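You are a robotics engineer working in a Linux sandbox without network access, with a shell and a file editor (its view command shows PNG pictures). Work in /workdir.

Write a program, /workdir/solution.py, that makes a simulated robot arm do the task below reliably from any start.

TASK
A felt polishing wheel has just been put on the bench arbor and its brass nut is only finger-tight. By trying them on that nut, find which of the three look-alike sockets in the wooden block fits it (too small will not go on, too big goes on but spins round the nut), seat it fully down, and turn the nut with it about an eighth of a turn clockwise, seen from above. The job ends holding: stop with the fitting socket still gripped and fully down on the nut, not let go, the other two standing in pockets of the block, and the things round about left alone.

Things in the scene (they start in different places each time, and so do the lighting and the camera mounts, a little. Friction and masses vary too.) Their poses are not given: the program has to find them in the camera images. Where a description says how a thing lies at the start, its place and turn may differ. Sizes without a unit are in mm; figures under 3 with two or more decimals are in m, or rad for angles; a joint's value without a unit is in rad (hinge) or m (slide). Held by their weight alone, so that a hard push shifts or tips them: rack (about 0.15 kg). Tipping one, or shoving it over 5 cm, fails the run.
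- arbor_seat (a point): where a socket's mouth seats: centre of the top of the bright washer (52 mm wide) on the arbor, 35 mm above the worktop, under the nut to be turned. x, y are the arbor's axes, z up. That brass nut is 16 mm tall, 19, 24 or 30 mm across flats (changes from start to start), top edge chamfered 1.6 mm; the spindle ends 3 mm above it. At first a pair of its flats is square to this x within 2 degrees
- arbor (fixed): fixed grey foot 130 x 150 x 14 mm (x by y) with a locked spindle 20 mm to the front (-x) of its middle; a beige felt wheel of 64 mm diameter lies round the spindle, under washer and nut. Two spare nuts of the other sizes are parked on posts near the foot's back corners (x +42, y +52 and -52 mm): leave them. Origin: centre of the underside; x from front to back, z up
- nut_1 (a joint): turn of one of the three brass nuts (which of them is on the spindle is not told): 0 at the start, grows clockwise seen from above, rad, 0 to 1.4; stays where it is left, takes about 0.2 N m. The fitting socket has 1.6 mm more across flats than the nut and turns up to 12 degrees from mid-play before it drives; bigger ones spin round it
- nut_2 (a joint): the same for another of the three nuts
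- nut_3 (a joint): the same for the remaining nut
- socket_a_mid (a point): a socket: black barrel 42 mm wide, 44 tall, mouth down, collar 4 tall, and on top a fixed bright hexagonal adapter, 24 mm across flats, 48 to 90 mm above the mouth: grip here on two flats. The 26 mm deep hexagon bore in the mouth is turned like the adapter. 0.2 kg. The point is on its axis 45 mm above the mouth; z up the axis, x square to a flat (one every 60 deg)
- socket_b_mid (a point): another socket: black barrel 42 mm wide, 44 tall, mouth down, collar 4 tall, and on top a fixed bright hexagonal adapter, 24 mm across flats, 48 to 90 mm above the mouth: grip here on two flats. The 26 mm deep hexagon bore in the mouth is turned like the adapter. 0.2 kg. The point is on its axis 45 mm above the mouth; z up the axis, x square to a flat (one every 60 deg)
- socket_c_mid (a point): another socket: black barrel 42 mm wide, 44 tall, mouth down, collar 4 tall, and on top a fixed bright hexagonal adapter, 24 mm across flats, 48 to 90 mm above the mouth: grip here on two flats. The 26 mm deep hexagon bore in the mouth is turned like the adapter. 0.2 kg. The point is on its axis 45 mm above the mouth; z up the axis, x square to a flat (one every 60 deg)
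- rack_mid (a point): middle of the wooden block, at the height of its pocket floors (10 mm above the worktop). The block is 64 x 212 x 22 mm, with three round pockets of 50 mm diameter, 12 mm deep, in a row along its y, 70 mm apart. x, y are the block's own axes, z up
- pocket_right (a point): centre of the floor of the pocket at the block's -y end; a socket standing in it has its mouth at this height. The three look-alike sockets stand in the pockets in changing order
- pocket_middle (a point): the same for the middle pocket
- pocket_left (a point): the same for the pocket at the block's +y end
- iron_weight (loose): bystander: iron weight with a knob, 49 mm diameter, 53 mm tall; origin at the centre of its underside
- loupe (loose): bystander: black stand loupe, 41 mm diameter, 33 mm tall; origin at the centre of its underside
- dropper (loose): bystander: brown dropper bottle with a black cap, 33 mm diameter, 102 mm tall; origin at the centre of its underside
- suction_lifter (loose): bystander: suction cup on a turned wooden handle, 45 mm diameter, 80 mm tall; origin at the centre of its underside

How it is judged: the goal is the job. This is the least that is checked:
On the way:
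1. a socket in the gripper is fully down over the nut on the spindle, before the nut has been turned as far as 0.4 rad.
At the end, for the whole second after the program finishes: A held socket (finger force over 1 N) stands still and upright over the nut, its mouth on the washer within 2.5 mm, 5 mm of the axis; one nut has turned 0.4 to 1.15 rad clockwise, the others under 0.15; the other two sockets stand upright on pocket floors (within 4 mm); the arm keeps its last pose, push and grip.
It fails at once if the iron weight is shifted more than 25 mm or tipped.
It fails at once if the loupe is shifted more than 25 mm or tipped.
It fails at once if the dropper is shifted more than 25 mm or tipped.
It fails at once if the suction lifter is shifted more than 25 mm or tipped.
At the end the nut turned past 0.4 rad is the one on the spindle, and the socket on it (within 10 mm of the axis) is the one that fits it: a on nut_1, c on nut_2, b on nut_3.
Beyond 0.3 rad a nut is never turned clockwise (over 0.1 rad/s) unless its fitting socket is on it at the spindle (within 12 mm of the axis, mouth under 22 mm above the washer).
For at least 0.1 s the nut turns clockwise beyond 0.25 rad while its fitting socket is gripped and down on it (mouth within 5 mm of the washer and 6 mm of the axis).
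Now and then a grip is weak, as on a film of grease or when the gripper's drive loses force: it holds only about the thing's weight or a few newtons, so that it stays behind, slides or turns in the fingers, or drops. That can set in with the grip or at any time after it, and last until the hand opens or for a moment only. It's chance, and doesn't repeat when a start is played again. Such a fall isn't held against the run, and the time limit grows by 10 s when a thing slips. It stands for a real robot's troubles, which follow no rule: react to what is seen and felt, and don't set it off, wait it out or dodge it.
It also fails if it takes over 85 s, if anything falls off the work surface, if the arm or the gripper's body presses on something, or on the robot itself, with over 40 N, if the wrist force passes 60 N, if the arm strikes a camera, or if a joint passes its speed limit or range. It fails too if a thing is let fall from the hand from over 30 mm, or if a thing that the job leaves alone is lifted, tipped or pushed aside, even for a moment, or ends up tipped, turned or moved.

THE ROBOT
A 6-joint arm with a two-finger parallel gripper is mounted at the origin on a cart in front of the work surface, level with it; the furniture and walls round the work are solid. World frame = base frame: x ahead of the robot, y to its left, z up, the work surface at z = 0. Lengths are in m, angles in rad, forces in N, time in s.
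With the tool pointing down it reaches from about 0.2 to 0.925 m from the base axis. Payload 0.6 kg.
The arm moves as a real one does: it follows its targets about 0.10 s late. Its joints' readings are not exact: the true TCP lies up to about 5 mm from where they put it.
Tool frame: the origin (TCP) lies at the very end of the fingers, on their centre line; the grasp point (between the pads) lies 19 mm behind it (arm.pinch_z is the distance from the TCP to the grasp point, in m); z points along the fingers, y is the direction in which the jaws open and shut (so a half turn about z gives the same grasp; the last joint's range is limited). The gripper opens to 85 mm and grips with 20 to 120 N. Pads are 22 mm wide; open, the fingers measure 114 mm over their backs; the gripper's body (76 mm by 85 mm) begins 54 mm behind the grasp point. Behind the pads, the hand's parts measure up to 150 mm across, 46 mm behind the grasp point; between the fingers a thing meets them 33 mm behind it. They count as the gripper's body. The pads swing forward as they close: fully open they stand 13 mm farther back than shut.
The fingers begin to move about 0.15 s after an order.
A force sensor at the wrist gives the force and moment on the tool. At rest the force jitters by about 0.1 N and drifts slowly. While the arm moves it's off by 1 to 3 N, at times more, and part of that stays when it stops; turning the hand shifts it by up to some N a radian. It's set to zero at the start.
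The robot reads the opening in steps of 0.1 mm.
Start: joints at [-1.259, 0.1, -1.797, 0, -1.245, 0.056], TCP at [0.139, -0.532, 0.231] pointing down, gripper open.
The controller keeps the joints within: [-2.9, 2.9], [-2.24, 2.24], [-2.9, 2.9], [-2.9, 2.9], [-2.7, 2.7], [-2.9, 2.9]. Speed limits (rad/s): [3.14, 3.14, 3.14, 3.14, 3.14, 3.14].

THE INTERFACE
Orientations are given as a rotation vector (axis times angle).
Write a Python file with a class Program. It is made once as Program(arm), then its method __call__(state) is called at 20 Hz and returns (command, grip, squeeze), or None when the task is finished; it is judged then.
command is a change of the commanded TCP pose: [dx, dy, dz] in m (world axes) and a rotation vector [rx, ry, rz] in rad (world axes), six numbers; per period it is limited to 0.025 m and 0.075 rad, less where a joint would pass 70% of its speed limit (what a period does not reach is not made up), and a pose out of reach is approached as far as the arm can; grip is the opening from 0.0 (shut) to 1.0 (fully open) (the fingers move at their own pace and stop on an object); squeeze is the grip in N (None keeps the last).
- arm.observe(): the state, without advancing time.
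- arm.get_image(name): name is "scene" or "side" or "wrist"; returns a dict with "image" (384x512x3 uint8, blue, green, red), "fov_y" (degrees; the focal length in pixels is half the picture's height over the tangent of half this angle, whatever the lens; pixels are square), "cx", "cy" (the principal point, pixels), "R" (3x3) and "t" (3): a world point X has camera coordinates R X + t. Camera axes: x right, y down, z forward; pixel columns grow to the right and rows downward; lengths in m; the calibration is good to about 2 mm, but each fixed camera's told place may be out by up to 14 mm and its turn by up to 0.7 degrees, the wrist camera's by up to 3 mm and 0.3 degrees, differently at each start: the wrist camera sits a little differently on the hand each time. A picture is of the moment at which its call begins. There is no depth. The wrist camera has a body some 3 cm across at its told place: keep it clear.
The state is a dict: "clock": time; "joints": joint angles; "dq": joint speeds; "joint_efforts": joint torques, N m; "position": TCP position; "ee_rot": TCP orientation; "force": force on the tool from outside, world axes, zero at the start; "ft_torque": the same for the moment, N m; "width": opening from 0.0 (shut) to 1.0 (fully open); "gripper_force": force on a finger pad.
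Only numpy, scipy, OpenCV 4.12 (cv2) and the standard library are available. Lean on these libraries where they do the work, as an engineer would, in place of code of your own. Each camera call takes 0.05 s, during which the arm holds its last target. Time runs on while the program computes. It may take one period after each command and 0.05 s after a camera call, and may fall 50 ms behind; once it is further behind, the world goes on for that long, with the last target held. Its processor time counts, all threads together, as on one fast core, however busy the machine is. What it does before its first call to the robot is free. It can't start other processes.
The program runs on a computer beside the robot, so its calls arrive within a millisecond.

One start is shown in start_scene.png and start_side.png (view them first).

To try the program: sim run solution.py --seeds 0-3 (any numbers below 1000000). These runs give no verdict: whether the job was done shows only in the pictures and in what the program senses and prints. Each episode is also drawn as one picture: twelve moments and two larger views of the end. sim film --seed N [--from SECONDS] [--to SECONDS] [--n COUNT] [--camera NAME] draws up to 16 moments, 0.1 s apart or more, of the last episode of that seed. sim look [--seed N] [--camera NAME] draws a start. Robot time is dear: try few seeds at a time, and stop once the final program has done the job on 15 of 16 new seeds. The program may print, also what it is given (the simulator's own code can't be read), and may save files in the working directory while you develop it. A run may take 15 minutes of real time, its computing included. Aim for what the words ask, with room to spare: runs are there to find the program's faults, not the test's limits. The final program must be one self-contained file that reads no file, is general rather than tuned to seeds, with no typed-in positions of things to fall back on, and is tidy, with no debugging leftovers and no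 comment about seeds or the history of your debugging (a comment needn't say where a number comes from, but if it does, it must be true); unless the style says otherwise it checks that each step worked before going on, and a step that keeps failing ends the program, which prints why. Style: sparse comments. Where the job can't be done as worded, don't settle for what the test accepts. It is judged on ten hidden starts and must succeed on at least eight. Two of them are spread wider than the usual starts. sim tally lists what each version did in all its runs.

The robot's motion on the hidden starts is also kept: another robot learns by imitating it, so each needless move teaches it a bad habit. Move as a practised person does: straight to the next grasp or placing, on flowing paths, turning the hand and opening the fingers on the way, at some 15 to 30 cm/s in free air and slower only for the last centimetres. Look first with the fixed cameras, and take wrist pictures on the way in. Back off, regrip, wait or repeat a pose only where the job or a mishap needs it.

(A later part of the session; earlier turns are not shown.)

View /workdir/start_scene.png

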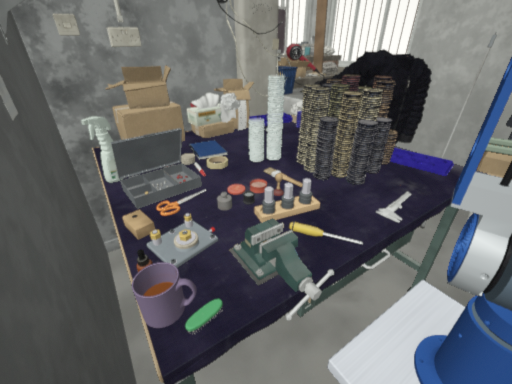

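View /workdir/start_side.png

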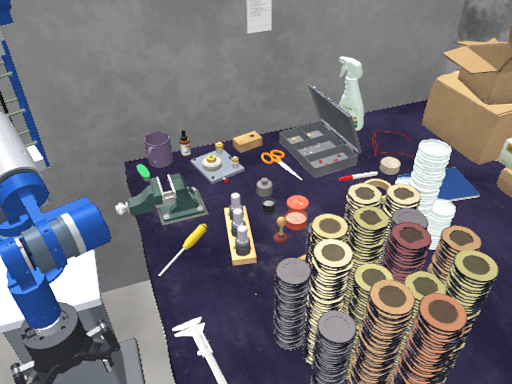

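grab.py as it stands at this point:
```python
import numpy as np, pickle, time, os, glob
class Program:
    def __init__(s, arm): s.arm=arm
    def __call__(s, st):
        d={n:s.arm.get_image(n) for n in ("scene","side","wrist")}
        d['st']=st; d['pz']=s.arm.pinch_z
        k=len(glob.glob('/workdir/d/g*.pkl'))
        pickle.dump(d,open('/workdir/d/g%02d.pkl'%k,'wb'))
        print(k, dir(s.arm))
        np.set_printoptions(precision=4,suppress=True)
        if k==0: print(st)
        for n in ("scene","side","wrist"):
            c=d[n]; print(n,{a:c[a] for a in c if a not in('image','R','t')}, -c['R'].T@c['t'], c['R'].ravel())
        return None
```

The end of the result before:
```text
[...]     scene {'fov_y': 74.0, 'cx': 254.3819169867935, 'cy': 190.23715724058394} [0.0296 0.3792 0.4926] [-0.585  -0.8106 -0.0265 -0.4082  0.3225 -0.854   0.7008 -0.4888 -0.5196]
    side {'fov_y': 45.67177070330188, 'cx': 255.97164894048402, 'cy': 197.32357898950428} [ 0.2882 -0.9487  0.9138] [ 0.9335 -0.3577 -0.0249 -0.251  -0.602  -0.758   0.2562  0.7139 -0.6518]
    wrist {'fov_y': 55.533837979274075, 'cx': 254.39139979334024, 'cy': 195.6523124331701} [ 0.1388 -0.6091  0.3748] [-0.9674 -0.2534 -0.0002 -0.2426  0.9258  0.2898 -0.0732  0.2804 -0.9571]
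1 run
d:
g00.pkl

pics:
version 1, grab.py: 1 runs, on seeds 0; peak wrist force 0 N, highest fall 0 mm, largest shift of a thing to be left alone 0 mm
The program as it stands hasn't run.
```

```bash
cd /workdir; sim run grab.py --seeds 1-15 | grep -v "peaks\|__class__\|printed" | cut -c1-200; ls d pics; cat > mont.py <<'E'
import pickle,glob,cv2,numpy as np
fs=sorted(glob.glob('d/g*.pkl'))
for j in range(0,len(fs),4):
    rows=[np.hstack([pickle.load(open(f,'rb'))[n]['image'] for n in('scene','side','wrist')]) for f in fs[j:j+4]]
    cv2.imwrite('m%d.png'%(j//4),np.vstack(rows))
E
python3 mont.py
```

```text
seed 1: ran (1.45 s)
    scene {'fov_y': 74.0, 'cx': 254.3819169867935, 'cy': 190.23715724058394} [0.0493 0.3999 0.4876] [-0.5433 -0.8395 -0.0086 -0.4285  0.2861 -0.857   0.7219 -0.462  -0.5152]
    side {'fov_y': 45.67177070330188, 'cx': 255.97164894048402, 'cy': 197.32357898950428} [ 0.306  -0.9445  0.938 ] [ 0.9392 -0.3432 -0.0105 -0.24   -0.6343 -0.7349  0.2455  0.6927 -0.6781]
    wrist {'fov_y': 55.533837979274075, 'cx': 254.39139979334024, 'cy': 195.6523124331701} [ 0.1388 -0.6091  0.3748] [-0.9674 -0.2534 -0.0002 -0.2426  0.9258  0.2898 -0.0732  0.2804 -0.9571]
seed 2: ran (1.45 s)
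    scene {'fov_y': 74.0, 'cx': 254.3819169867935, 'cy': 190.23715724058394} [0.0224 0.3853 0.4933] [-0.5567 -0.8307 -0.0042 -0.4331  0.2945 -0.8519  0.7089 -0.4725 -0.5237]
    side {'fov_y': 45.67177070330188, 'cx': 255.97164894048402, 'cy': 197.32357898950428} [ 0.3133 -0.9446  0.9345] [ 0.9393 -0.343  -0.0105 -0.2277 -0.6002 -0.7668  0.2567  0.7226 -0.6418]
    wrist {'fov_y': 55.533837979274075, 'cx': 254.39139979334024, 'cy': 195.6523124331701} [ 0.1388 -0.6091  0.3748] [-0.9674 -0.2534 -0.0002 -0.2426  0.9258  0.2898 -0.0732  0.2804 -0.9571]
seed 3: ran (1.45 s)
    scene {'fov_y': 74.0, 'cx': 254.3819169867935, 'cy': 190.23715724058394} [0.0345 0.3988 0.4981] [-0.5324 -0.8462  0.0221 -0.4451  0.2576 -0.8576  0.72   -0.4664 -0.5138]
    side {'fov_y': 45.67177070330188, 'cx': 255.97164894048402, 'cy': 197.32357898950428} [ 0.2877 -0.9435  0.9326] [ 0.9423 -0.3336  0.0272 -0.201  -0.6288 -0.7511  0.2677  0.7024 -0.6596]
    wrist {'fov_y': 55.533837979274075, 'cx': 254.39139979334024, 'cy': 195.6523124331701} [ 0.1388 -0.6091  0.3748] [-0.9674 -0.2534 -0.0002 -0.2426  0.9258  0.2898 -0.0732  0.2804 -0.9571]
seed 4: ran (1.45 s)
    scene {'fov_y': 74.0, 'cx': 254.3819169867935, 'cy': 190.23715724058394} [0.0397 0.4079 0.5162] [-0.5622 -0.827   0.01   -0.4457  0.2928 -0.8459  0.6966 -0.48   -0.5332]
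    side {'fov_y': 45.67177070330188, 'cx': 255.97164894048402, 'cy': 197.32357898950428} [ 0.2956 -0.946   0.9393] [ 0.9401 -0.3407  0.0115 -0.217  -0.624  -0.7507  0.263   0.7032 -0.6605]
    wrist {'fov_y': 55.533837979274075, 'cx': 254.39139979334024, 'cy': 195.6523124331701} [ 0.1388 -0.6091  0.3748] [-0.9674 -0.2534 -0.0002 -0.2426  0.9258  0.2898 -0.0732  0.2804 -0.9571]
seed 5: ran (1.45 s)
    scene {'fov_y': 74.0, 'cx': 254.3819169867935, 'cy': 190.23715724058394} [0.0384 0.4123 0.4918] [-0.5463 -0.8376 -0.0057 -0.4007  0.2673 -0.8764  0.7355 -0.4765 -0.4816]
    side {'fov_y': 45.67177070330188, 'cx': 255.97164894048402, 'cy': 197.32357898950428} [ 0.3136 -0.9547  0.9273] [ 0.9478 -0.3185 -0.0164 -0.2177 -0.6087 -0.7629  0.233   0.7267 -0.6463]
    wrist {'fov_y': 55.533837979274075, 'cx': 254.39139979334024, 'cy': 195.6523124331701} [ 0.1388 -0.6091  0.3748] [-0.9674 -0.2534 -0.0002 -0.2426  0.9258  0.2898 -0.0732  0.2804 -0.9571]
seed 6: ran (1.45 s)
    scene {'fov_y': 74.0, 'cx': 254.3819169867935, 'cy': 190.23715724058394} [0.0491 0.4145 0.5175] [-0.5679 -0.8227 -0.024  -0.4099  0.308  -0.8585  0.7138 -0.4777 -0.5122]
    side {'fov_y': 45.67177070330188, 'cx': 255.97164894048402, 'cy': 197.32357898950428} [ 0.2876 -0.947   0.9455] [ 0.9412 -0.3378  0.0102 -0.2128 -0.6157 -0.7587  0.2626  0.7119 -0.6514]
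    wrist {'fov_y': 55.533837979274075, 'cx': 254.39139979334024, 'cy': 195.6523124331701} [ 0.1388 -0.6091  0.3748] [-0.9674 -0.2534 -0.0002 -0.2426  0.9258  0.2898 -0.0732  0.2804 -0.9571]
seed 7: ran (1.45 s)
    scene {'fov_y': 74.0, 'cx': 254.3819169867935, 'cy': 190.23715724058394} [0.0143 0.3924 0.4859] [-0.5572 -0.8303 -0.0119 -0.3917  0.2755 -0.8779  0.7322 -0.4845 -0.4787]
    side {'fov_y': 45.67177070330188, 'cx': 255.97164894048402, 'cy': 197.32357898950428} [ 0.2877 -0.9635  0.9122] [ 0.9477 -0.3187  0.0152 -0.1922 -0.6083 -0.7701  0.2547  0.7269 -0.6378]
    wrist {'fov_y': 55.533837979274075, 'cx': 254.39139979334024, 'cy': 195.6523124331701} [ 0.1388 -0.6091  0.3748] [-0.9674 -0.2534 -0.0002 -0.2426  0.9258  0.2898 -0.0732  0.2804 -0.9571]
seed 8: ran (1.45 s)
    scene {'fov_y': 74.0, 'cx': 254.3819169867935, 'cy': 190.23715724058394} [0.019  0.4011 0.5083] [-0.5359 -0.8441  0.0171 -0.4192  0.2485 -0.8732  0.7328 -0.4751 -0.487 ]
    side {'fov_y': 45.67177070330188, 'cx': 255.97164894048402, 'cy': 197.32357898950428} [ 0.3137 -0.9441  0.9356] [ 0.9338 -0.3576 -0.0143 -0.2494 -0.6216 -0.7426  0.2566  0.697  -0.6696]
    wrist {'fov_y': 55.533837979274075, 'cx': 254.39139979334024, 'cy': 195.6523124331701} [ 0.1388 -0.6091  0.3748] [-0.9674 -0.2534 -0.0002 -0.2426  0.9258  0.2898 -0.0732  0.2804 -0.9571]
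seed 9: ran (1.45 s)
    scene {'fov_y': 74.0, 'cx': 254.3819169867935, 'cy': 190.23715724058394} [0.0219 0.4154 0.4888] [-0.6004 -0.7996 -0.0116 -0.3811  0.2989 -0.8749  0.703  -0.5208 -0.4842]
    side {'fov_y': 45.67177070330188, 'cx': 255.97164894048402, 'cy': 197.32357898950428} [ 0.3045 -0.9654  0.919 ] [ 0.9488 -0.3158  0.0085 -0.1965 -0.6112 -0.7667  0.2473  0.7258 -0.642 ]
    wrist {'fov_y': 55.533837979274075, 'cx': 254.39139979334024, 'cy': 195.6523124331701} [ 0.1388 -0.6091  0.3748] [-0.9674 -0.2534 -0.0002 -0.2426  0.9258  0.2898 -0.0732  0.2804 -0.9571]
seed 10: ran (1.45 s)
    scene {'fov_y': 74.0, 'cx': 254.3819169867935, 'cy': 190.23715724058394} [0.0163 0.4076 0.4894] [-0.5392 -0.842   0.0182 -0.4268  0.2545 -0.8678  0.726  -0.4757 -0.4966]
    side {'fov_y': 45.67177070330188, 'cx': 255.97164894048402, 'cy': 197.32357898950428} [ 0.3022 -0.9215  0.919 ] [ 0.9505 -0.3103  0.0157 -0.1899 -0.6201 -0.7612  0.246   0.7206 -0.6483]
    wrist {'fov_y': 55.533837979274075, 'cx': 254.39139979334024, 'cy': 195.6523124331701} [ 0.1388 -0.6091  0.3748] [-0.9674 -0.2534 -0.0002 -0.2426  0.9258  0.2898 -0.0732  0.2804 -0.9571]
seed 11: ran (1.45 s)
    scene {'fov_y': 74.0, 'cx': 254.3819169867935, 'cy': 190.23715724058394} [0.0155 0.4051 0.5075] [-0.5311 -0.847   0.0236 -0.4537  0.2607 -0.8522  0.7156 -0.4633 -0.5227]
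    side {'fov_y': 45.67177070330188, 'cx': 255.97164894048402, 'cy': 197.32357898950428} [ 0.2963 -0.9521  0.9276] [ 0.9479 -0.3182  0.0143 -0.1918 -0.6061 -0.7719  0.2543  0.729  -0.6355]
    wrist {'fov_y': 55.533837979274075, 'cx': 254.39139979334024, 'cy': 195.6523124331701} [ 0.1388 -0.6091  0.3748] [-0.9674 -0.2534 -0.0002 -0.2426  0.9258  0.2898 -0.0732  0.2804 -0.9571]
seed 12: ran (1.45 s)
    scene {'fov_y': 74.0, 'cx': 254.3819169867935, 'cy': 190.23715724058394} [0.0438 0.4013 0.4996] [-0.5899 -0.8075  0.0008 -0.4194  0.3056 -0.8548  0.69   -0.5046 -0.5189]
    side {'fov_y': 45.67177070330188, 'cx': 255.97164894048402, 'cy': 197.32357898950428} [ 0.3085 -0.9572  0.9406] [ 0.9467 -0.3222  0.003  -0.2066 -0.6141 -0.7617  0.2472  0.7204 -0.6479]
    wrist {'fov_y': 55.533837979274075, 'cx': 254.39139979334024, 'cy': 195.6523124331701} [ 0.1388 -0.6091  0.3748] [-0.9674 -0.2534 -0.0002 -0.2426  0.9258  0.2898 -0.0732  0.2804 -0.9571]
seed 13: ran (1.45 s)
    scene {'fov_y': 74.0, 'cx': 254.3819169867935, 'cy': 190.23715724058394} [0.0313 0.4018 0.4903] [-0.578  -0.8159  0.013  -0.4208  0.2843 -0.8614  0.6992 -0.5034 -0.5077]
    side {'fov_y': 45.67177070330188, 'cx': 255.97164894048402, 'cy': 197.32357898950428} [ 0.3158 -0.9678  0.9258] [ 0.9388 -0.3436 -0.0243 -0.2378 -0.5951 -0.7676  0.2493  0.7264 -0.6404]
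    wrist {'fov_y': 55.533837979274075, 'cx': 254.39139979334024, 'cy': 195.6523124331701} [ 0.1388 -0.6091  0.3748] [-0.9674 -0.2534 -0.0002 -0.2426  0.9258  0.2898 -0.0732  0.2804 -0.9571]
seed 14: ran (1.45 s)
    scene {'fov_y': 74.0, 'cx': 254.3819169867935, 'cy': 190.23715724058394} [0.0329 0.4012 0.4865] [-0.5424 -0.84   -0.0155 -0.4042  0.2771 -0.8717  0.7365 -0.4666 -0.4898]
    side {'fov_y': 45.67177070330188, 'cx': 255.97164894048402, 'cy': 197.32357898950428} [ 0.32   -0.9341  0.9191] [ 0.9511 -0.3079  0.026  -0.1858 -0.6368 -0.7483  0.2469  0.7068 -0.6629]
    wrist {'fov_y': 55.533837979274075, 'cx': 254.39139979334024, 'cy': 195.6523124331701} [ 0.1388 -0.6091  0.3748] [-0.9674 -0.2534 -0.0002 -0.2426  0.9258  0.2898 -0.0732  0.2804 -0.9571]
seed 15: ran (1.45 s)
    scene {'fov_y': 74.0, 'cx': 254.3819169867935, 'cy': 190.23715724058394} [0.0081 0.3946 0.4804] [-0.5518 -0.834   0.0092 -0.4154  0.2652 -0.8701  0.7232 -0.4839 -0.4927]
    side {'fov_y': 45.67177070330188, 'cx': 255.97164894048402, 'cy': 197.32357898950428} [ 0.3222 -0.9615  0.9321] [ 0.9394 -0.3418 -0.0244 -0.2392 -0.6032 -0.7608  0.2454  0.7206 -0.6485]
    wrist {'fov_y': 55.533837979274075, 'cx': 254.39139979334024, 'cy': 195.6523124331701} [ 0.1388 -0.6091  0.3748] [-0.9674 -0.2534 -0.0002 -0.2426  0.9258  0.2898 -0.0732  0.2804 -0.9571]
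15 run
d:
g00.pkl
g01.pkl
g02.pkl
g03.pkl
g04.pkl
g05.pkl
g06.pkl
g07.pkl
g08.pkl
g09.pkl
g10.pkl
g11.pkl
g12.pkl
g13.pkl
g14.pkl
g15.pkl

pics:
```

View /workdir/m0.png

View /workdir/m1.png

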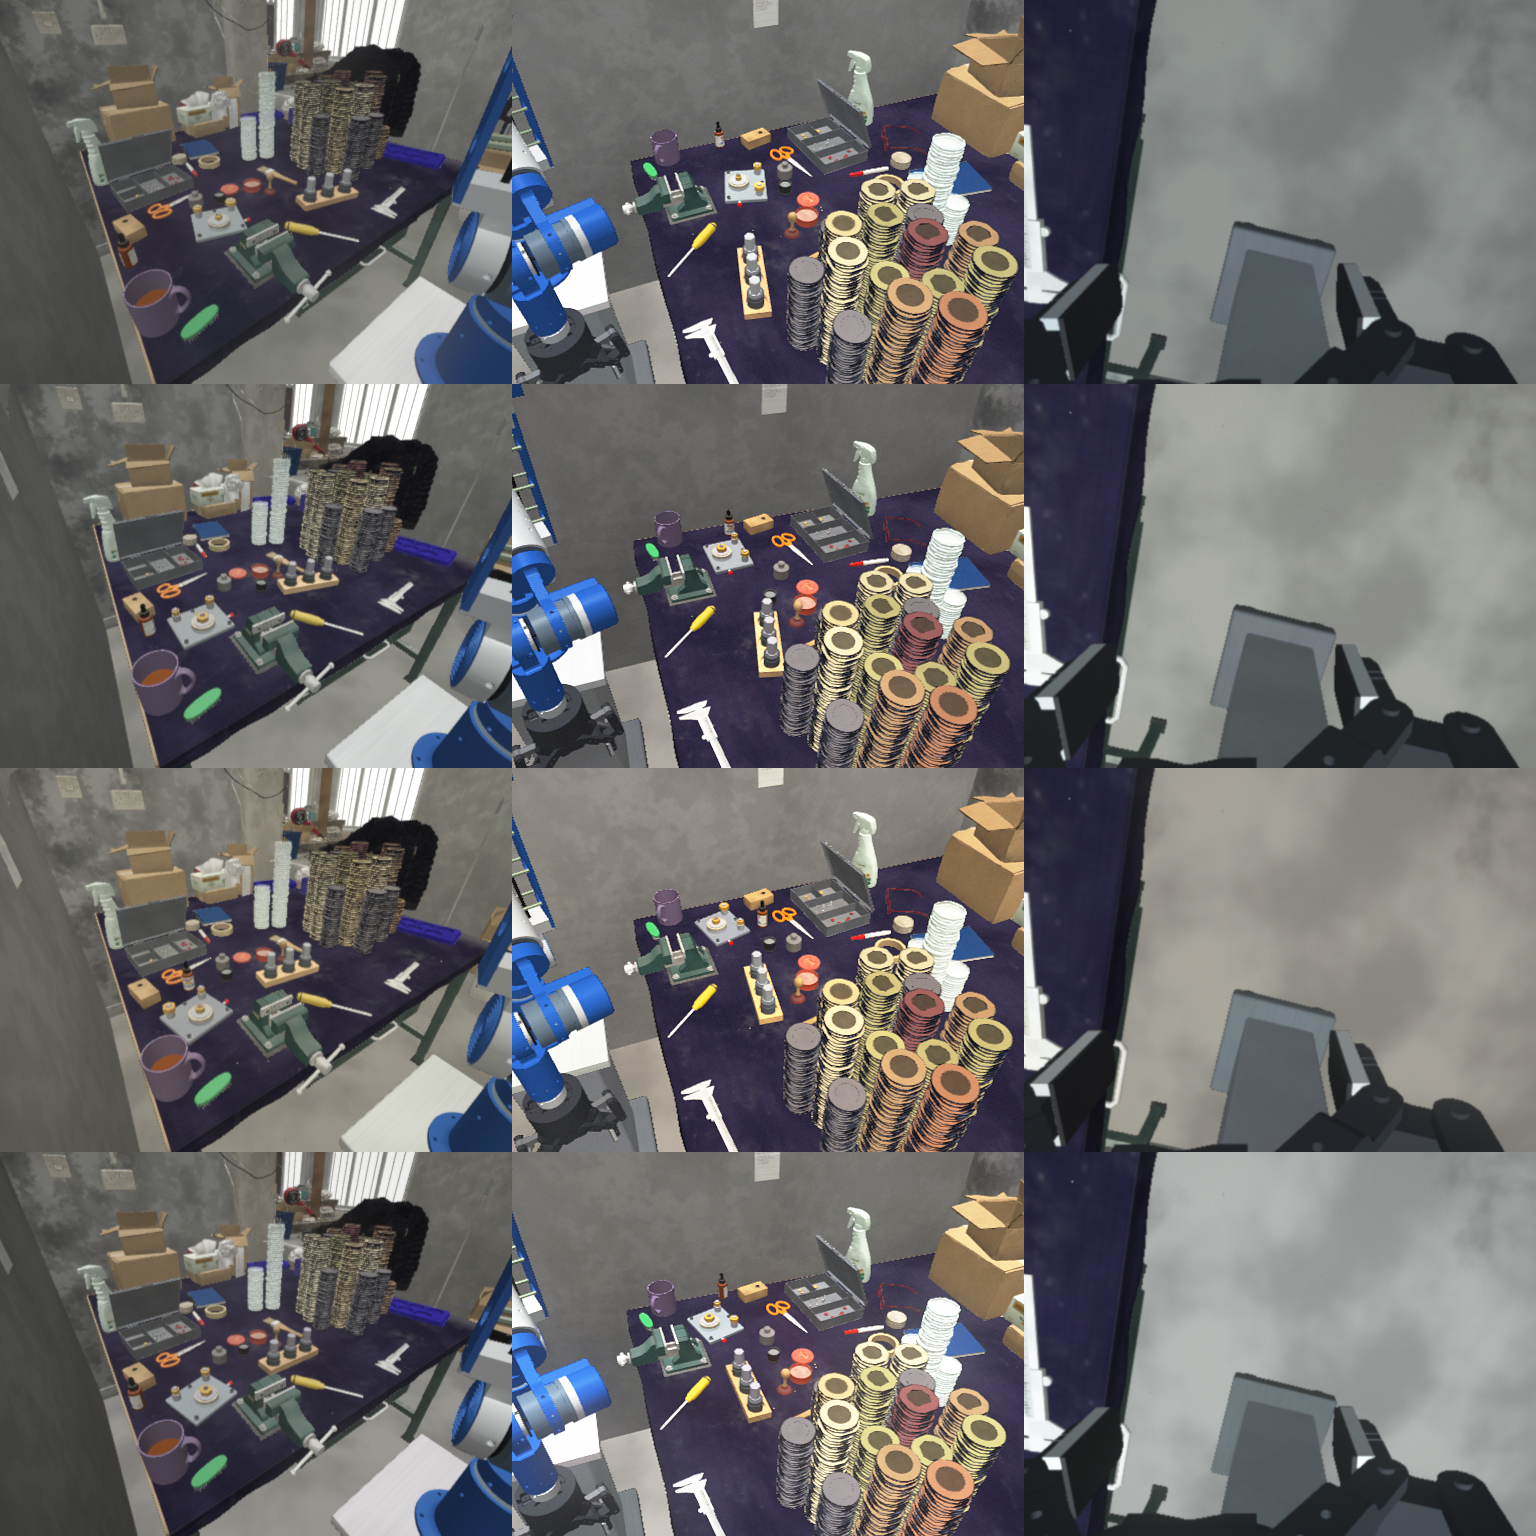

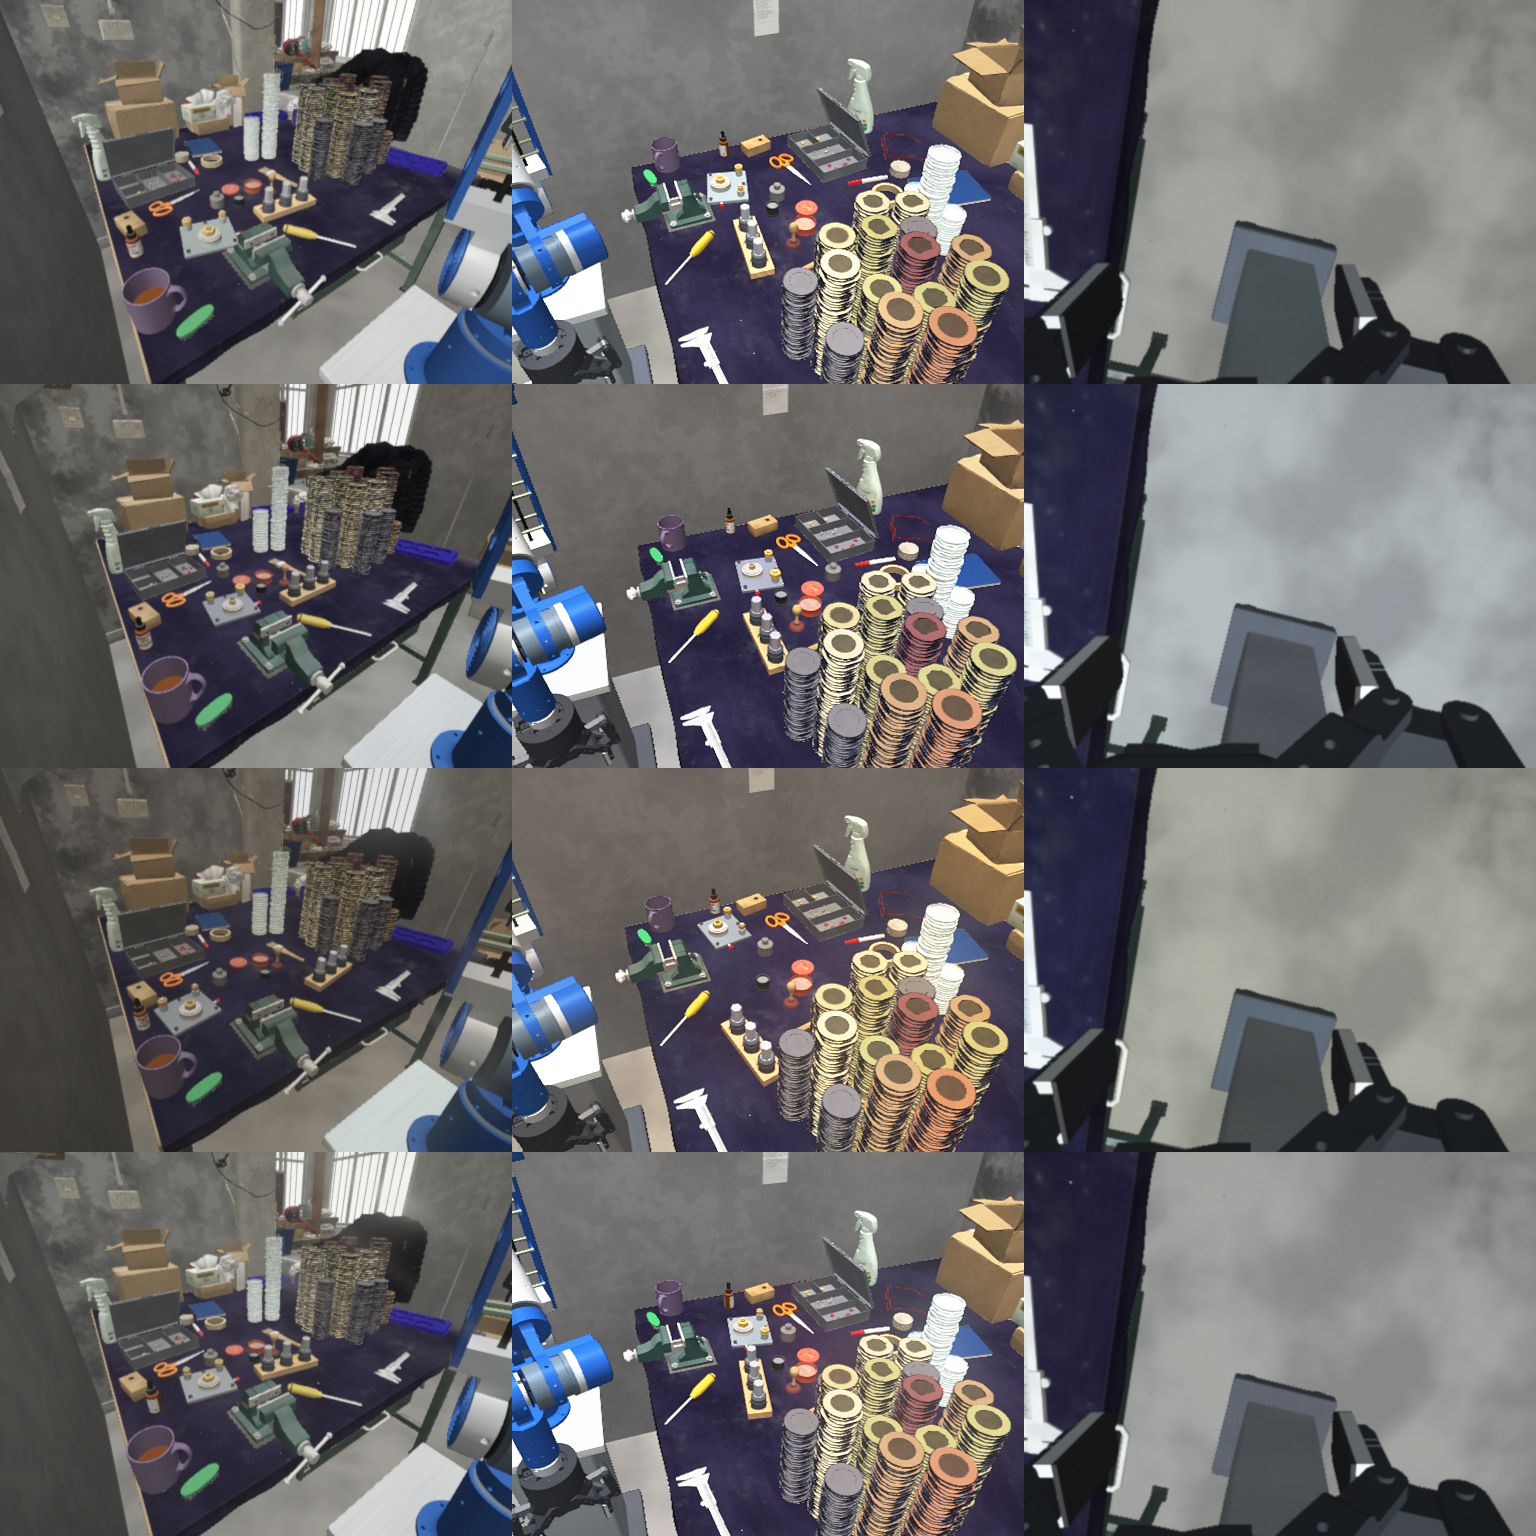

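```bash
cd /workdir; cat > top.py <<'E'
import pickle,glob,cv2,numpy as np,sys
def proj(c,X):
    f=192/np.tan(np.radians(c['fov_y']/2)); P=X@c['R'].T+c['t']
    return np.stack([c['cx']+f*P[...,0]/P[...,2],c['cy']+f*P[...,1]/P[...,2]],-1)
def top(c,z,x0=.2,x1=.85,y0=-.5,y1=.5,r=.00125):
    X,Y=np.meshgrid(np.arange(x1,x0,-r),np.arange(y1,y0,-r),indexing='ij')
    u=proj(c,np.stack([X,Y,X*0+z],-1)).astype('f')
    im=cv2.remap(c['image'],u[...,0],u[...,1],cv2.INTER_CUBIC)
    for x in np.arange(.2,.9,.1): cv2.putText(im,'%.1f'%x,(0,int((x1-x)/r)),0,.4,(0,255,255)); cv2.line(im,(0,int((x1-x)/r)),(2000,int((x1-x)/r)),(0,90,90))
    for y in np.arange(-.5,.5,.1): cv2.putText(im,'%.1f'%y,(int((y1-y)/r),12),0,.4,(0,255,255)); cv2.line(im,(int((y1-y)/r),0),(int((y1-y)/r),2000),(0,90,90))
    return im
if __name__=='__main__':
    fs=sorted(glob.glob('d/g*.pkl'))
    rows=[np.hstack([top(pickle.load(open(fs[i],'rb'))[n],.018) for n in('scene','side')]) for i in (0,6,10)]
    cv2.imwrite('t.png',np.vstack(rows))
    rows=[top(pickle.load(open(f,'rb'))['scene'],.018,.25,.75,-.35,.45,.002) for f in fs]
    cv2.imwrite('t2.png',np.vstack([np.hstack(rows[i:i+4]) for i in range(0,16,4)]))
E
python3 top.py
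```

View /workdir/t.png

View /workdir/t2.png

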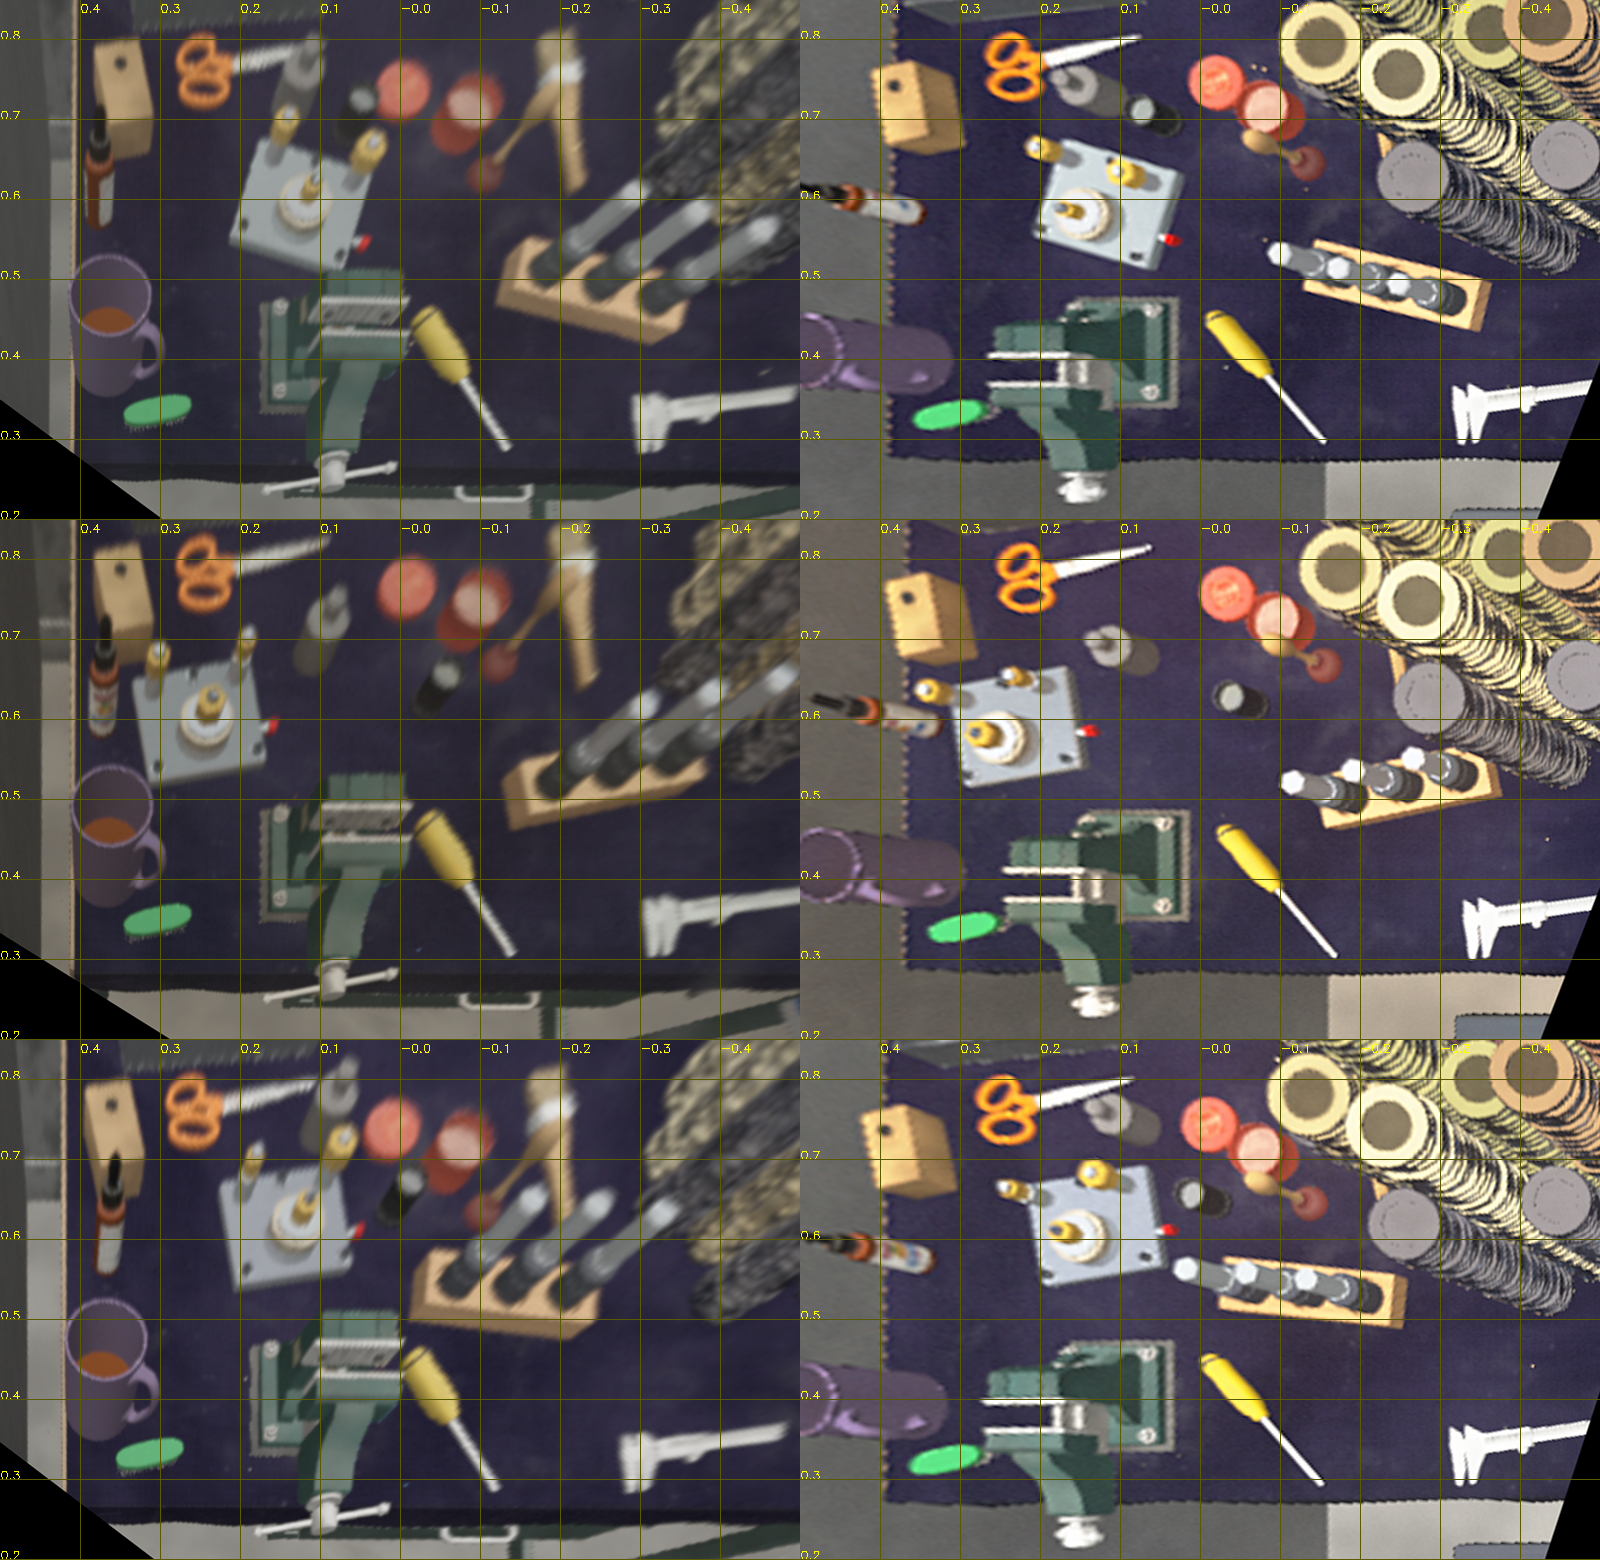

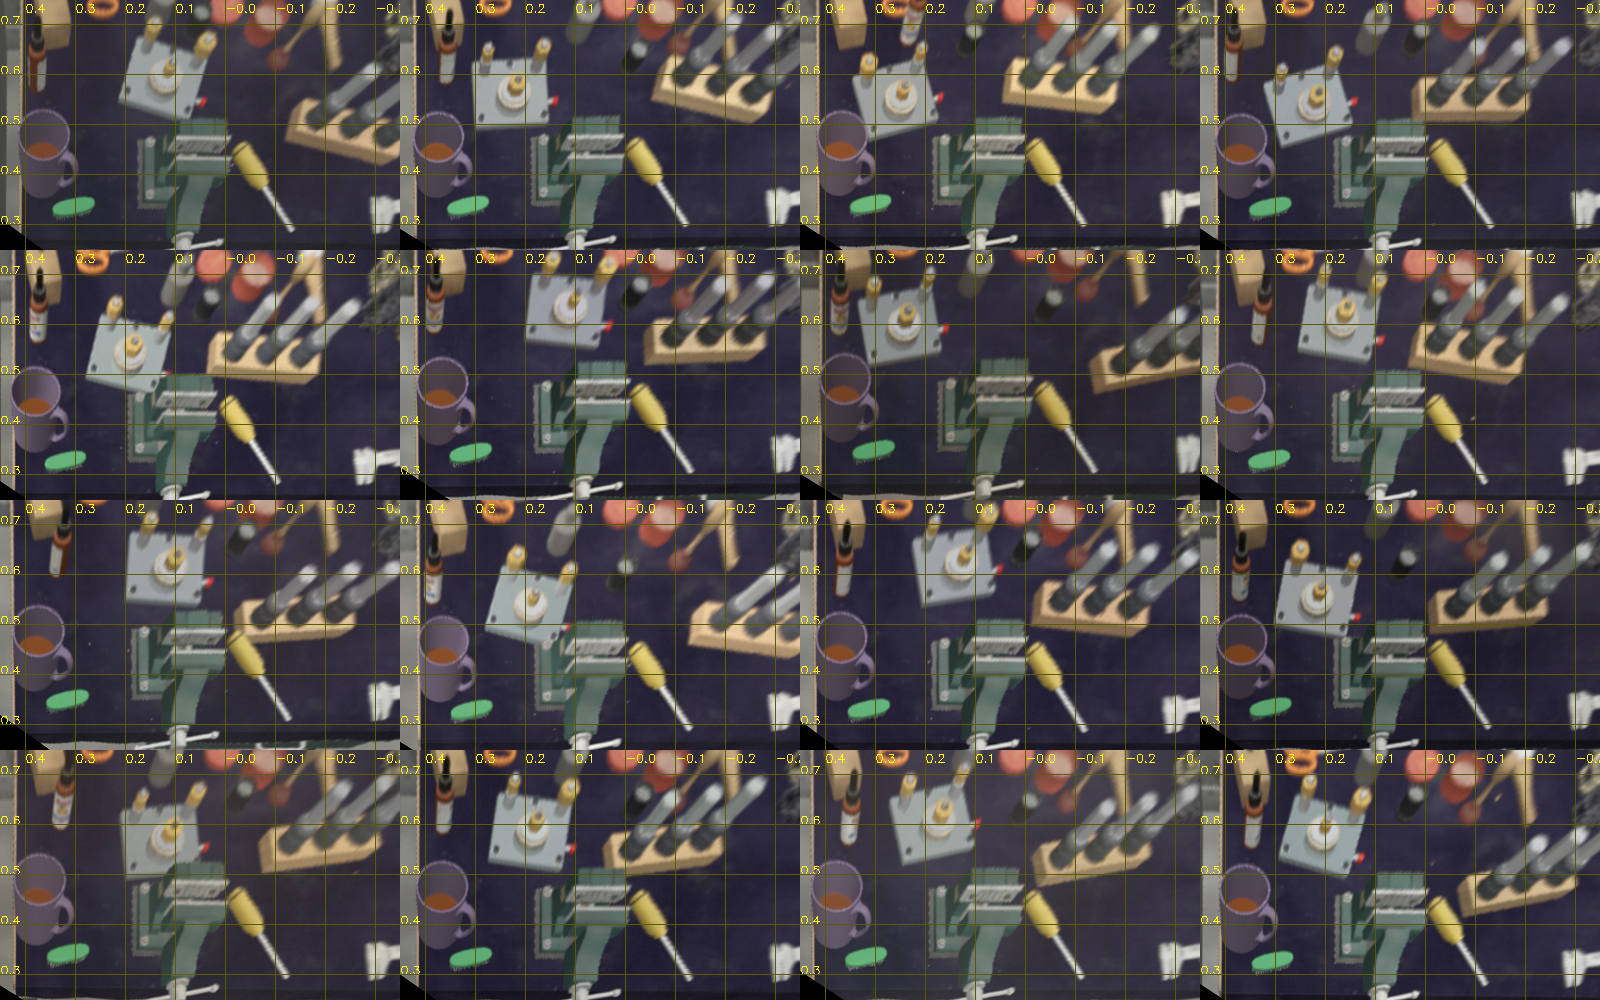

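```bash
cd /workdir; cat > z.py <<'E'
import pickle,cv2,numpy as np
from top import proj
rows=[]
for k in (0,4,6):
    d=pickle.load(open('d/g%02d.pkl'%k,'rb'))
    a=cv2.resize(d['scene']['image'][150:280,140:380],None,fx=4,fy=4,interpolation=cv2.INTER_CUBIC)
    b=cv2.resize(d['side']['image'][130:330,160:320],None,fx=2.6,fy=2.6,interpolation=cv2.INTER_CUBIC)
    rows.append(np.hstack([a,b]))
cv2.imwrite('t.png',np.vstack(rows))
for k,n,pts in ((0,'scene',[(310,203),(298,203),(205,235),(220,222),(310,191),(309,182),(250,215),(330,250)]),(0,'side',[(244,312),(256,310),(240,196),(243,300),(243,283),(270,260)])):
    im=pickle.load(open('d/g%02d.pkl'%k,'rb'))[n]['image'];h=cv2.cvtColor(im,cv2.COLOR_BGR2HSV)
    for u,v in pts: print(n,u,v,im[v,u],h[v,u])
E
python3 z.py
```

View /workdir/t.png

```text
scene 310 203 [122 154 180] [ 17  82 180]
scene 298 203 [ 79  99 119] [ 15  86 119]
scene 205 235 [161 162 155] [ 86  11 162]
scene 220 222 [183 183 180] [ 90   4 183]
scene 310 191 [144 144 142] [ 90   4 144]
scene 309 182 [124 124 122] [ 90   4 124]
scene 250 215 [67 51 55] [128  61  67]
scene 330 250 [54 41 44] [127  61  54]
side 244 312 [166 233 255] [ 23  89 255]
side 256 310 [156 224 253] [ 21  98 253]
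side 240 196 [217 213 203] [ 99  16 217]
side 243 300 [65 60 62] [132  20  65]
side 243 283 [222 218 214] [105   9 222]
side 270 260 [80 58 64] [128  70  80]
```

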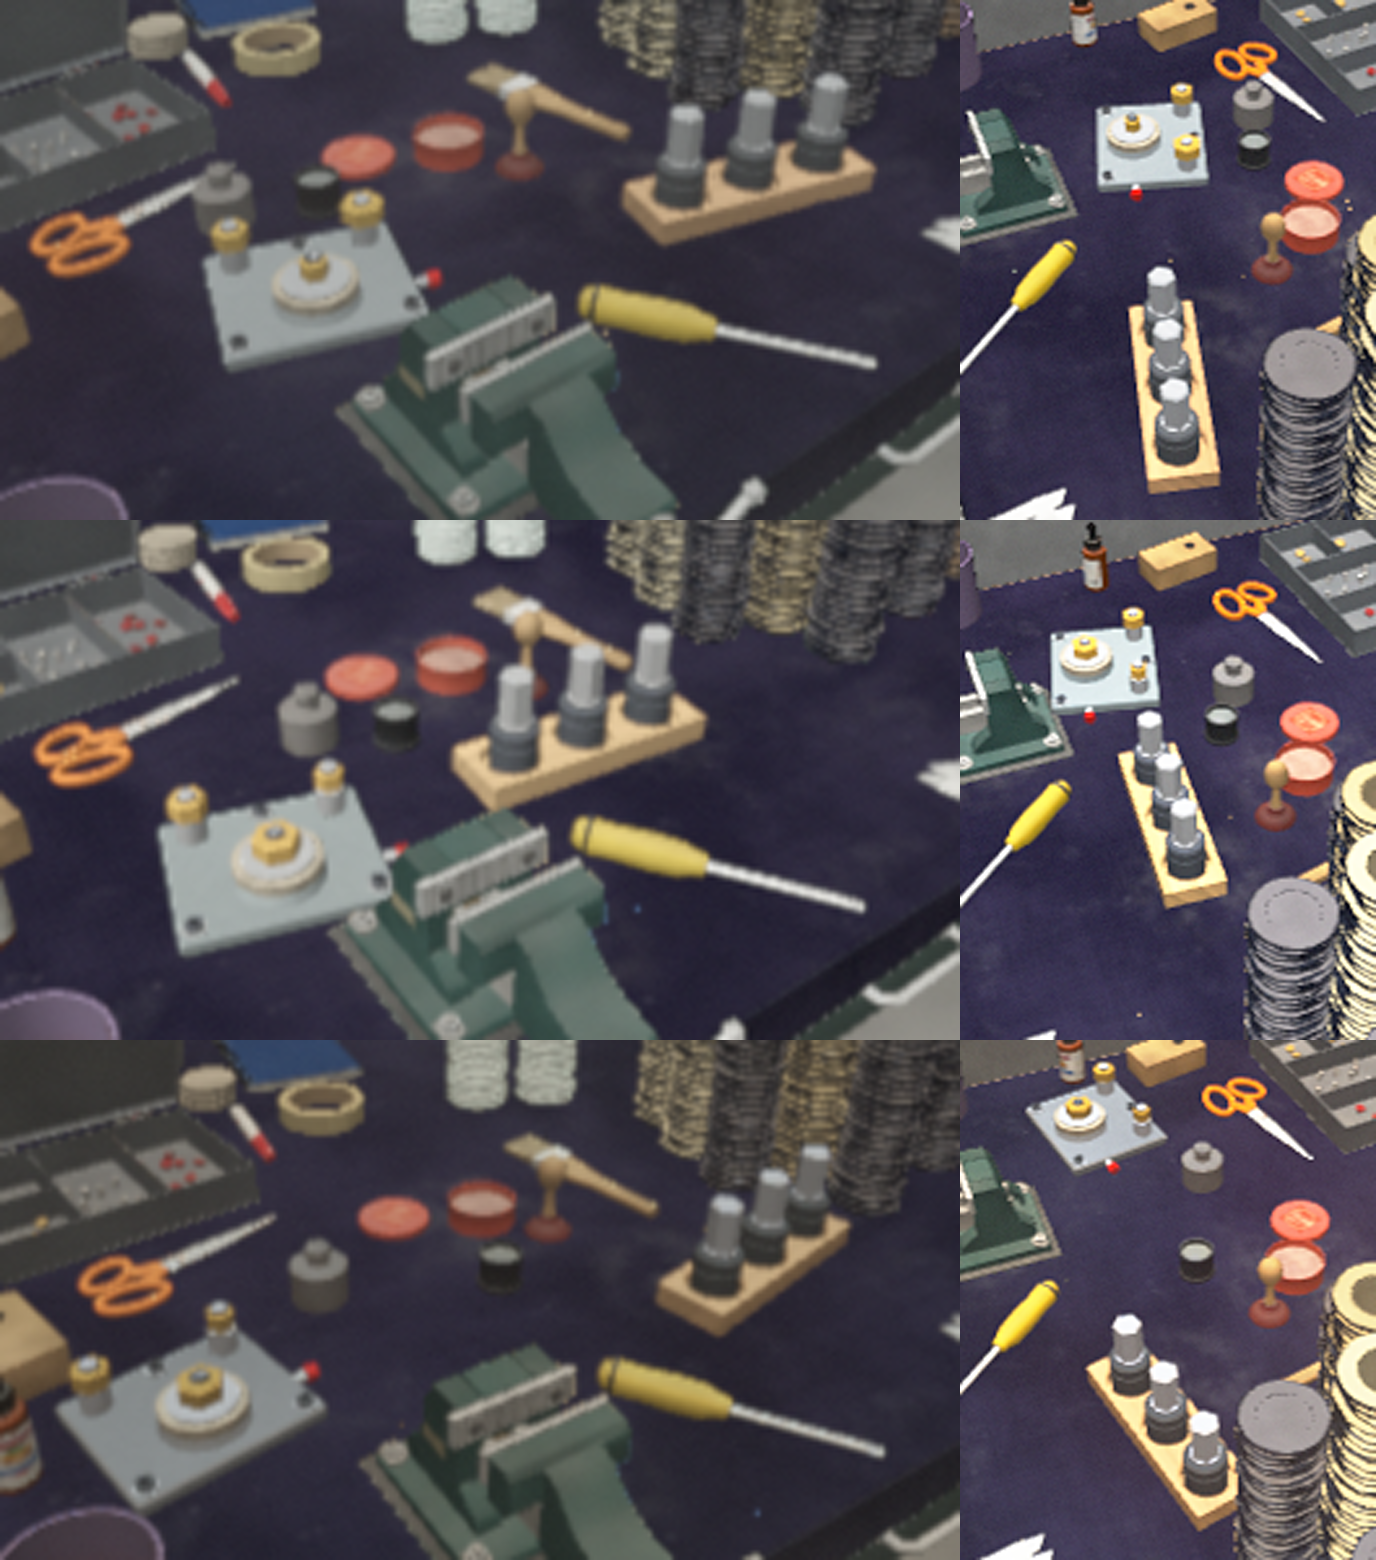

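```bash
cd /workdir; cat > co.py <<'E'
import numpy as np, cv2
from scipy import ndimage
def project(cam, X):
    f = 0.5 * cam["image"].shape[0] / np.tan(np.radians(cam["fov_y"]) / 2)
    P = X @ cam["R"].T + cam["t"]
    return f * P[..., :2] / P[..., 2:] + [cam["cx"], cam["cy"]]
def rz(a):
    c, s = np.cos(a), np.sin(a)
    return np.array([[c, -s, 0], [s, c, 0], [0, 0, 1.0]])
def ramp(v, lo, hi):
    return np.clip((v - lo) / (hi - lo), 0, 1)
def colour_maps(image):
    b, g, r = cv2.split(image.astype(np.float32))
    top = np.maximum(np.maximum(b, g), r) + 1
    warm = ramp((g - b) / top, 0.07, 0.15) * ramp((r - g) / top, -0.05, 0.0) * ramp(top, 50, 80)
    pale = ramp(np.minimum(np.minimum(b, g), r), 65, 100)
    return {"warm": warm, "pale": pale, "grey": pale * (1 - warm)}
def rack_pattern():
    ys = np.linspace(-0.098, 0.098, 7)
    rim = [(x, y) for x in (-0.027, 0.027) for y in ys] + [(0, -0.1), (0, 0.1)]
    around = [(x, y) for x in (-0.048, 0.048) for y in ys] + [(x, y) for x in (-0.02, 0.02) for y in (-0.122, 0.122)]
    row = [(0, y) for y in (-0.07, 0, 0.07)]
    return [("warm", 0.02, 1.0, rim), ("warm", 0.012, -0.7, around), ("warm", 0.035, -0.4, row), ("grey", 0.088, 0.5, row)]
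def arbor_pattern():
    edge = lambda a, b: [(0.02 + sx * a, t * b) for sx in (-1, 1) for t in (-0.6, 0, 0.6)] + [(0.02 + t * a, sy * b) for sy in (-1, 1) for t in (-0.6, 0, 0.6)]
    return [("grey", 0.014, 1.0, edge(0.054, 0.064)), ("pale", 0.007, -0.7, edge(0.082, 0.092)),
            ("warm", 0.044, 0.5, [(0, 0)]), ("warm", 0.044, 0.5, [(0.062, -0.052), (0.062, 0.052)])]
CELL=0.005
def locate(cams, maps, pattern):
    xs, ys = np.arange(0.15, 0.95, CELL), np.arange(-0.65, 0.65, CELL)
    yaws = np.radians(np.arange(-60, 61, 6))
    grid = np.stack(np.meshgrid(xs, ys, [0.0], indexing="ij"), -1)[:, :, 0]
    m = 27
    nx, ny = len(xs) - 2 * m, len(ys) - 2 * m
    scores = []
    for cam, cm in zip(cams, maps):
        score = np.zeros((len(yaws), nx, ny), np.float32)
        for colour, z, weight, points in pattern:
            uv = project(cam, grid + [0, 0, z]).astype(np.float32)
            plane = cv2.remap(cm[colour], uv, None, cv2.INTER_LINEAR) * np.float32(weight / len(points))
            for k, yaw in enumerate(yaws):
                for i, j in np.rint(np.array(points) @ rz(yaw)[:2, :2].T / CELL).astype(int) + m:
                    score[k] += plane[i:i + nx, j:j + ny]
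        scores.append(score)
    near = (3, 7, 7)
    total = sum(ndimage.maximum_filter(s, near) + 0.1 * s for s in scores)
    peak = np.unravel_index(total.argmax(), total.shape)
    box = tuple(slice(max(p - n // 2 - 1, 0), p + n // 2 + 2) for p, n in zip(peak, near))
    found = []
    for s in scores:
        part = s[box]
        k, i, j = np.array(ndimage.center_of_mass(np.maximum(part - part.max() + 0.15, 0))) + [b.start for b in box]
        found.append([xs[m] + i * CELL, ys[m] + j * CELL, yaws[0] + k * (yaws[1] - yaws[0]), part.max()])
    t2=total.copy(); t2[:,max(peak[1]-14,0):peak[1]+15,max(peak[2]-20,0):peak[2]+21]=0
    return np.array(found), total.max(), t2.max()
if __name__=='__main__':
    import pickle,glob,time
    np.set_printoptions(precision=3,suppress=True,linewidth=200)
    for f in sorted(glob.glob('d/g*.pkl')):
        d=pickle.load(open(f,'rb'));cams=[d['scene'],d['side']];t=time.time()
        maps=[colour_maps(c['image']) for c in cams]
        r=locate(cams,maps,rack_pattern());a=locate(cams,maps,arbor_pattern())
        print(f[3:5],r[0].ravel(),'%.1f %.1f'%r[1:],a[0].ravel(),'%.1f %.1f'%a[1:],'%.2f'%(time.time()-t))
E
python3 co.py
```

```text
00 [ 0.484 -0.238 -0.254  1.114  0.494 -0.244 -0.219  1.432] 2.8 1.7 [ 0.582  0.127 -0.282  1.975  0.578  0.129 -0.264  1.922] 4.3 2.3 0.20
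01 [ 0.568 -0.176 -0.275  1.158  0.579 -0.196 -0.287  1.407] 2.8 1.6 [0.552 0.225 0.094 1.996 0.562 0.202 0.017 1.99 ] 4.3 2.5 0.16
02 [ 0.576 -0.071 -0.107  1.139  0.59  -0.099 -0.105  1.406] 2.8 1.5 [0.538 0.252 0.323 1.918 0.543 0.229 0.248 1.97 ] 4.2 2.7 0.13
03 [ 0.552 -0.086 -0.005  1.164  0.555 -0.106 -0.     1.25 ] 2.6 1.5 [0.529 0.224 0.338 1.966 0.525 0.215 0.304 1.834] 4.2 2.2 0.13
04 [ 0.538 -0.074 -0.061  1.168  0.571 -0.091 -0.105  1.334] 2.6 1.6 [ 0.531  0.198 -0.206  1.872  0.556  0.202 -0.207  1.878] 4.0 2.4 0.13
05 [ 0.567 -0.152  0.006  1.178  0.561 -0.156  0.034  1.073] 2.5 1.6 [ 0.619  0.118 -0.132  1.987  0.607  0.128 -0.182  1.949] 4.3 2.4 0.17
06 [ 0.529 -0.252  0.15   1.158  0.518 -0.257  0.214  1.124] 2.5 1.5 [0.586 0.244 0.212 1.971 0.575 0.235 0.149 1.983] 4.3 2.5 0.15
07 [ 0.539 -0.083 -0.221  1.187  0.557 -0.089 -0.204  1.416] 2.8 1.8 [ 0.595  0.172 -0.144  1.994  0.601  0.182 -0.163  1.873] 4.3 2.3 0.13
08 [ 0.514 -0.135  0.023  1.107  0.513 -0.135  0.06   1.157] 2.5 1.5 [ 0.603  0.118 -0.035  1.969  0.6    0.128 -0.102  1.977] 4.3 2.4 0.13
09 [ 0.49  -0.241 -0.189  1.21   0.509 -0.252 -0.145  1.428] 2.8 1.6 [ 0.524  0.197 -0.237  1.881  0.543  0.208 -0.226  1.922] 4.2 2.4 0.14
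10 [ 0.531 -0.127 -0.08   1.117  0.538 -0.139 -0.105  1.377] 2.7 1.7 [0.607 0.135 0.192 1.989 0.601 0.136 0.167 1.869] 4.2 2.4 0.14
11 [ 0.537 -0.122  0.06   1.173  0.531 -0.124  0.108  1.126] 2.5 1.5 [ 0.538  0.22  -0.189  1.992  0.533  0.227 -0.195  1.955] 4.3 2.2 0.13
12 [ 0.558 -0.18   0.094  1.164  0.564 -0.173  0.152  1.034] 2.4 1.6 [0.561 0.125 0.144 1.932 0.555 0.147 0.065 1.89 ] 4.2 2.4 0.13
13 [ 0.554 -0.073  0.094  1.216  0.553 -0.079  0.161  1.156] 2.6 1.5 [ 0.576  0.191 -0.154  1.99   0.573  0.195 -0.152  1.882] 4.3 2.3 0.15
14 [ 0.542 -0.132  0.148  1.216  0.544 -0.156  0.214  1.175] 2.6 1.7 [0.593 0.178 0.269 1.969 0.586 0.156 0.184 1.935] 4.2 2.3 0.24
15 [ 0.481 -0.186  0.174  1.144  0.5   -0.197  0.206  1.149] 2.5 1.8 [ 0.566  0.212 -0.316  1.981  0.584  0.206 -0.25   1.929] 4.3 2.4 0.15
```

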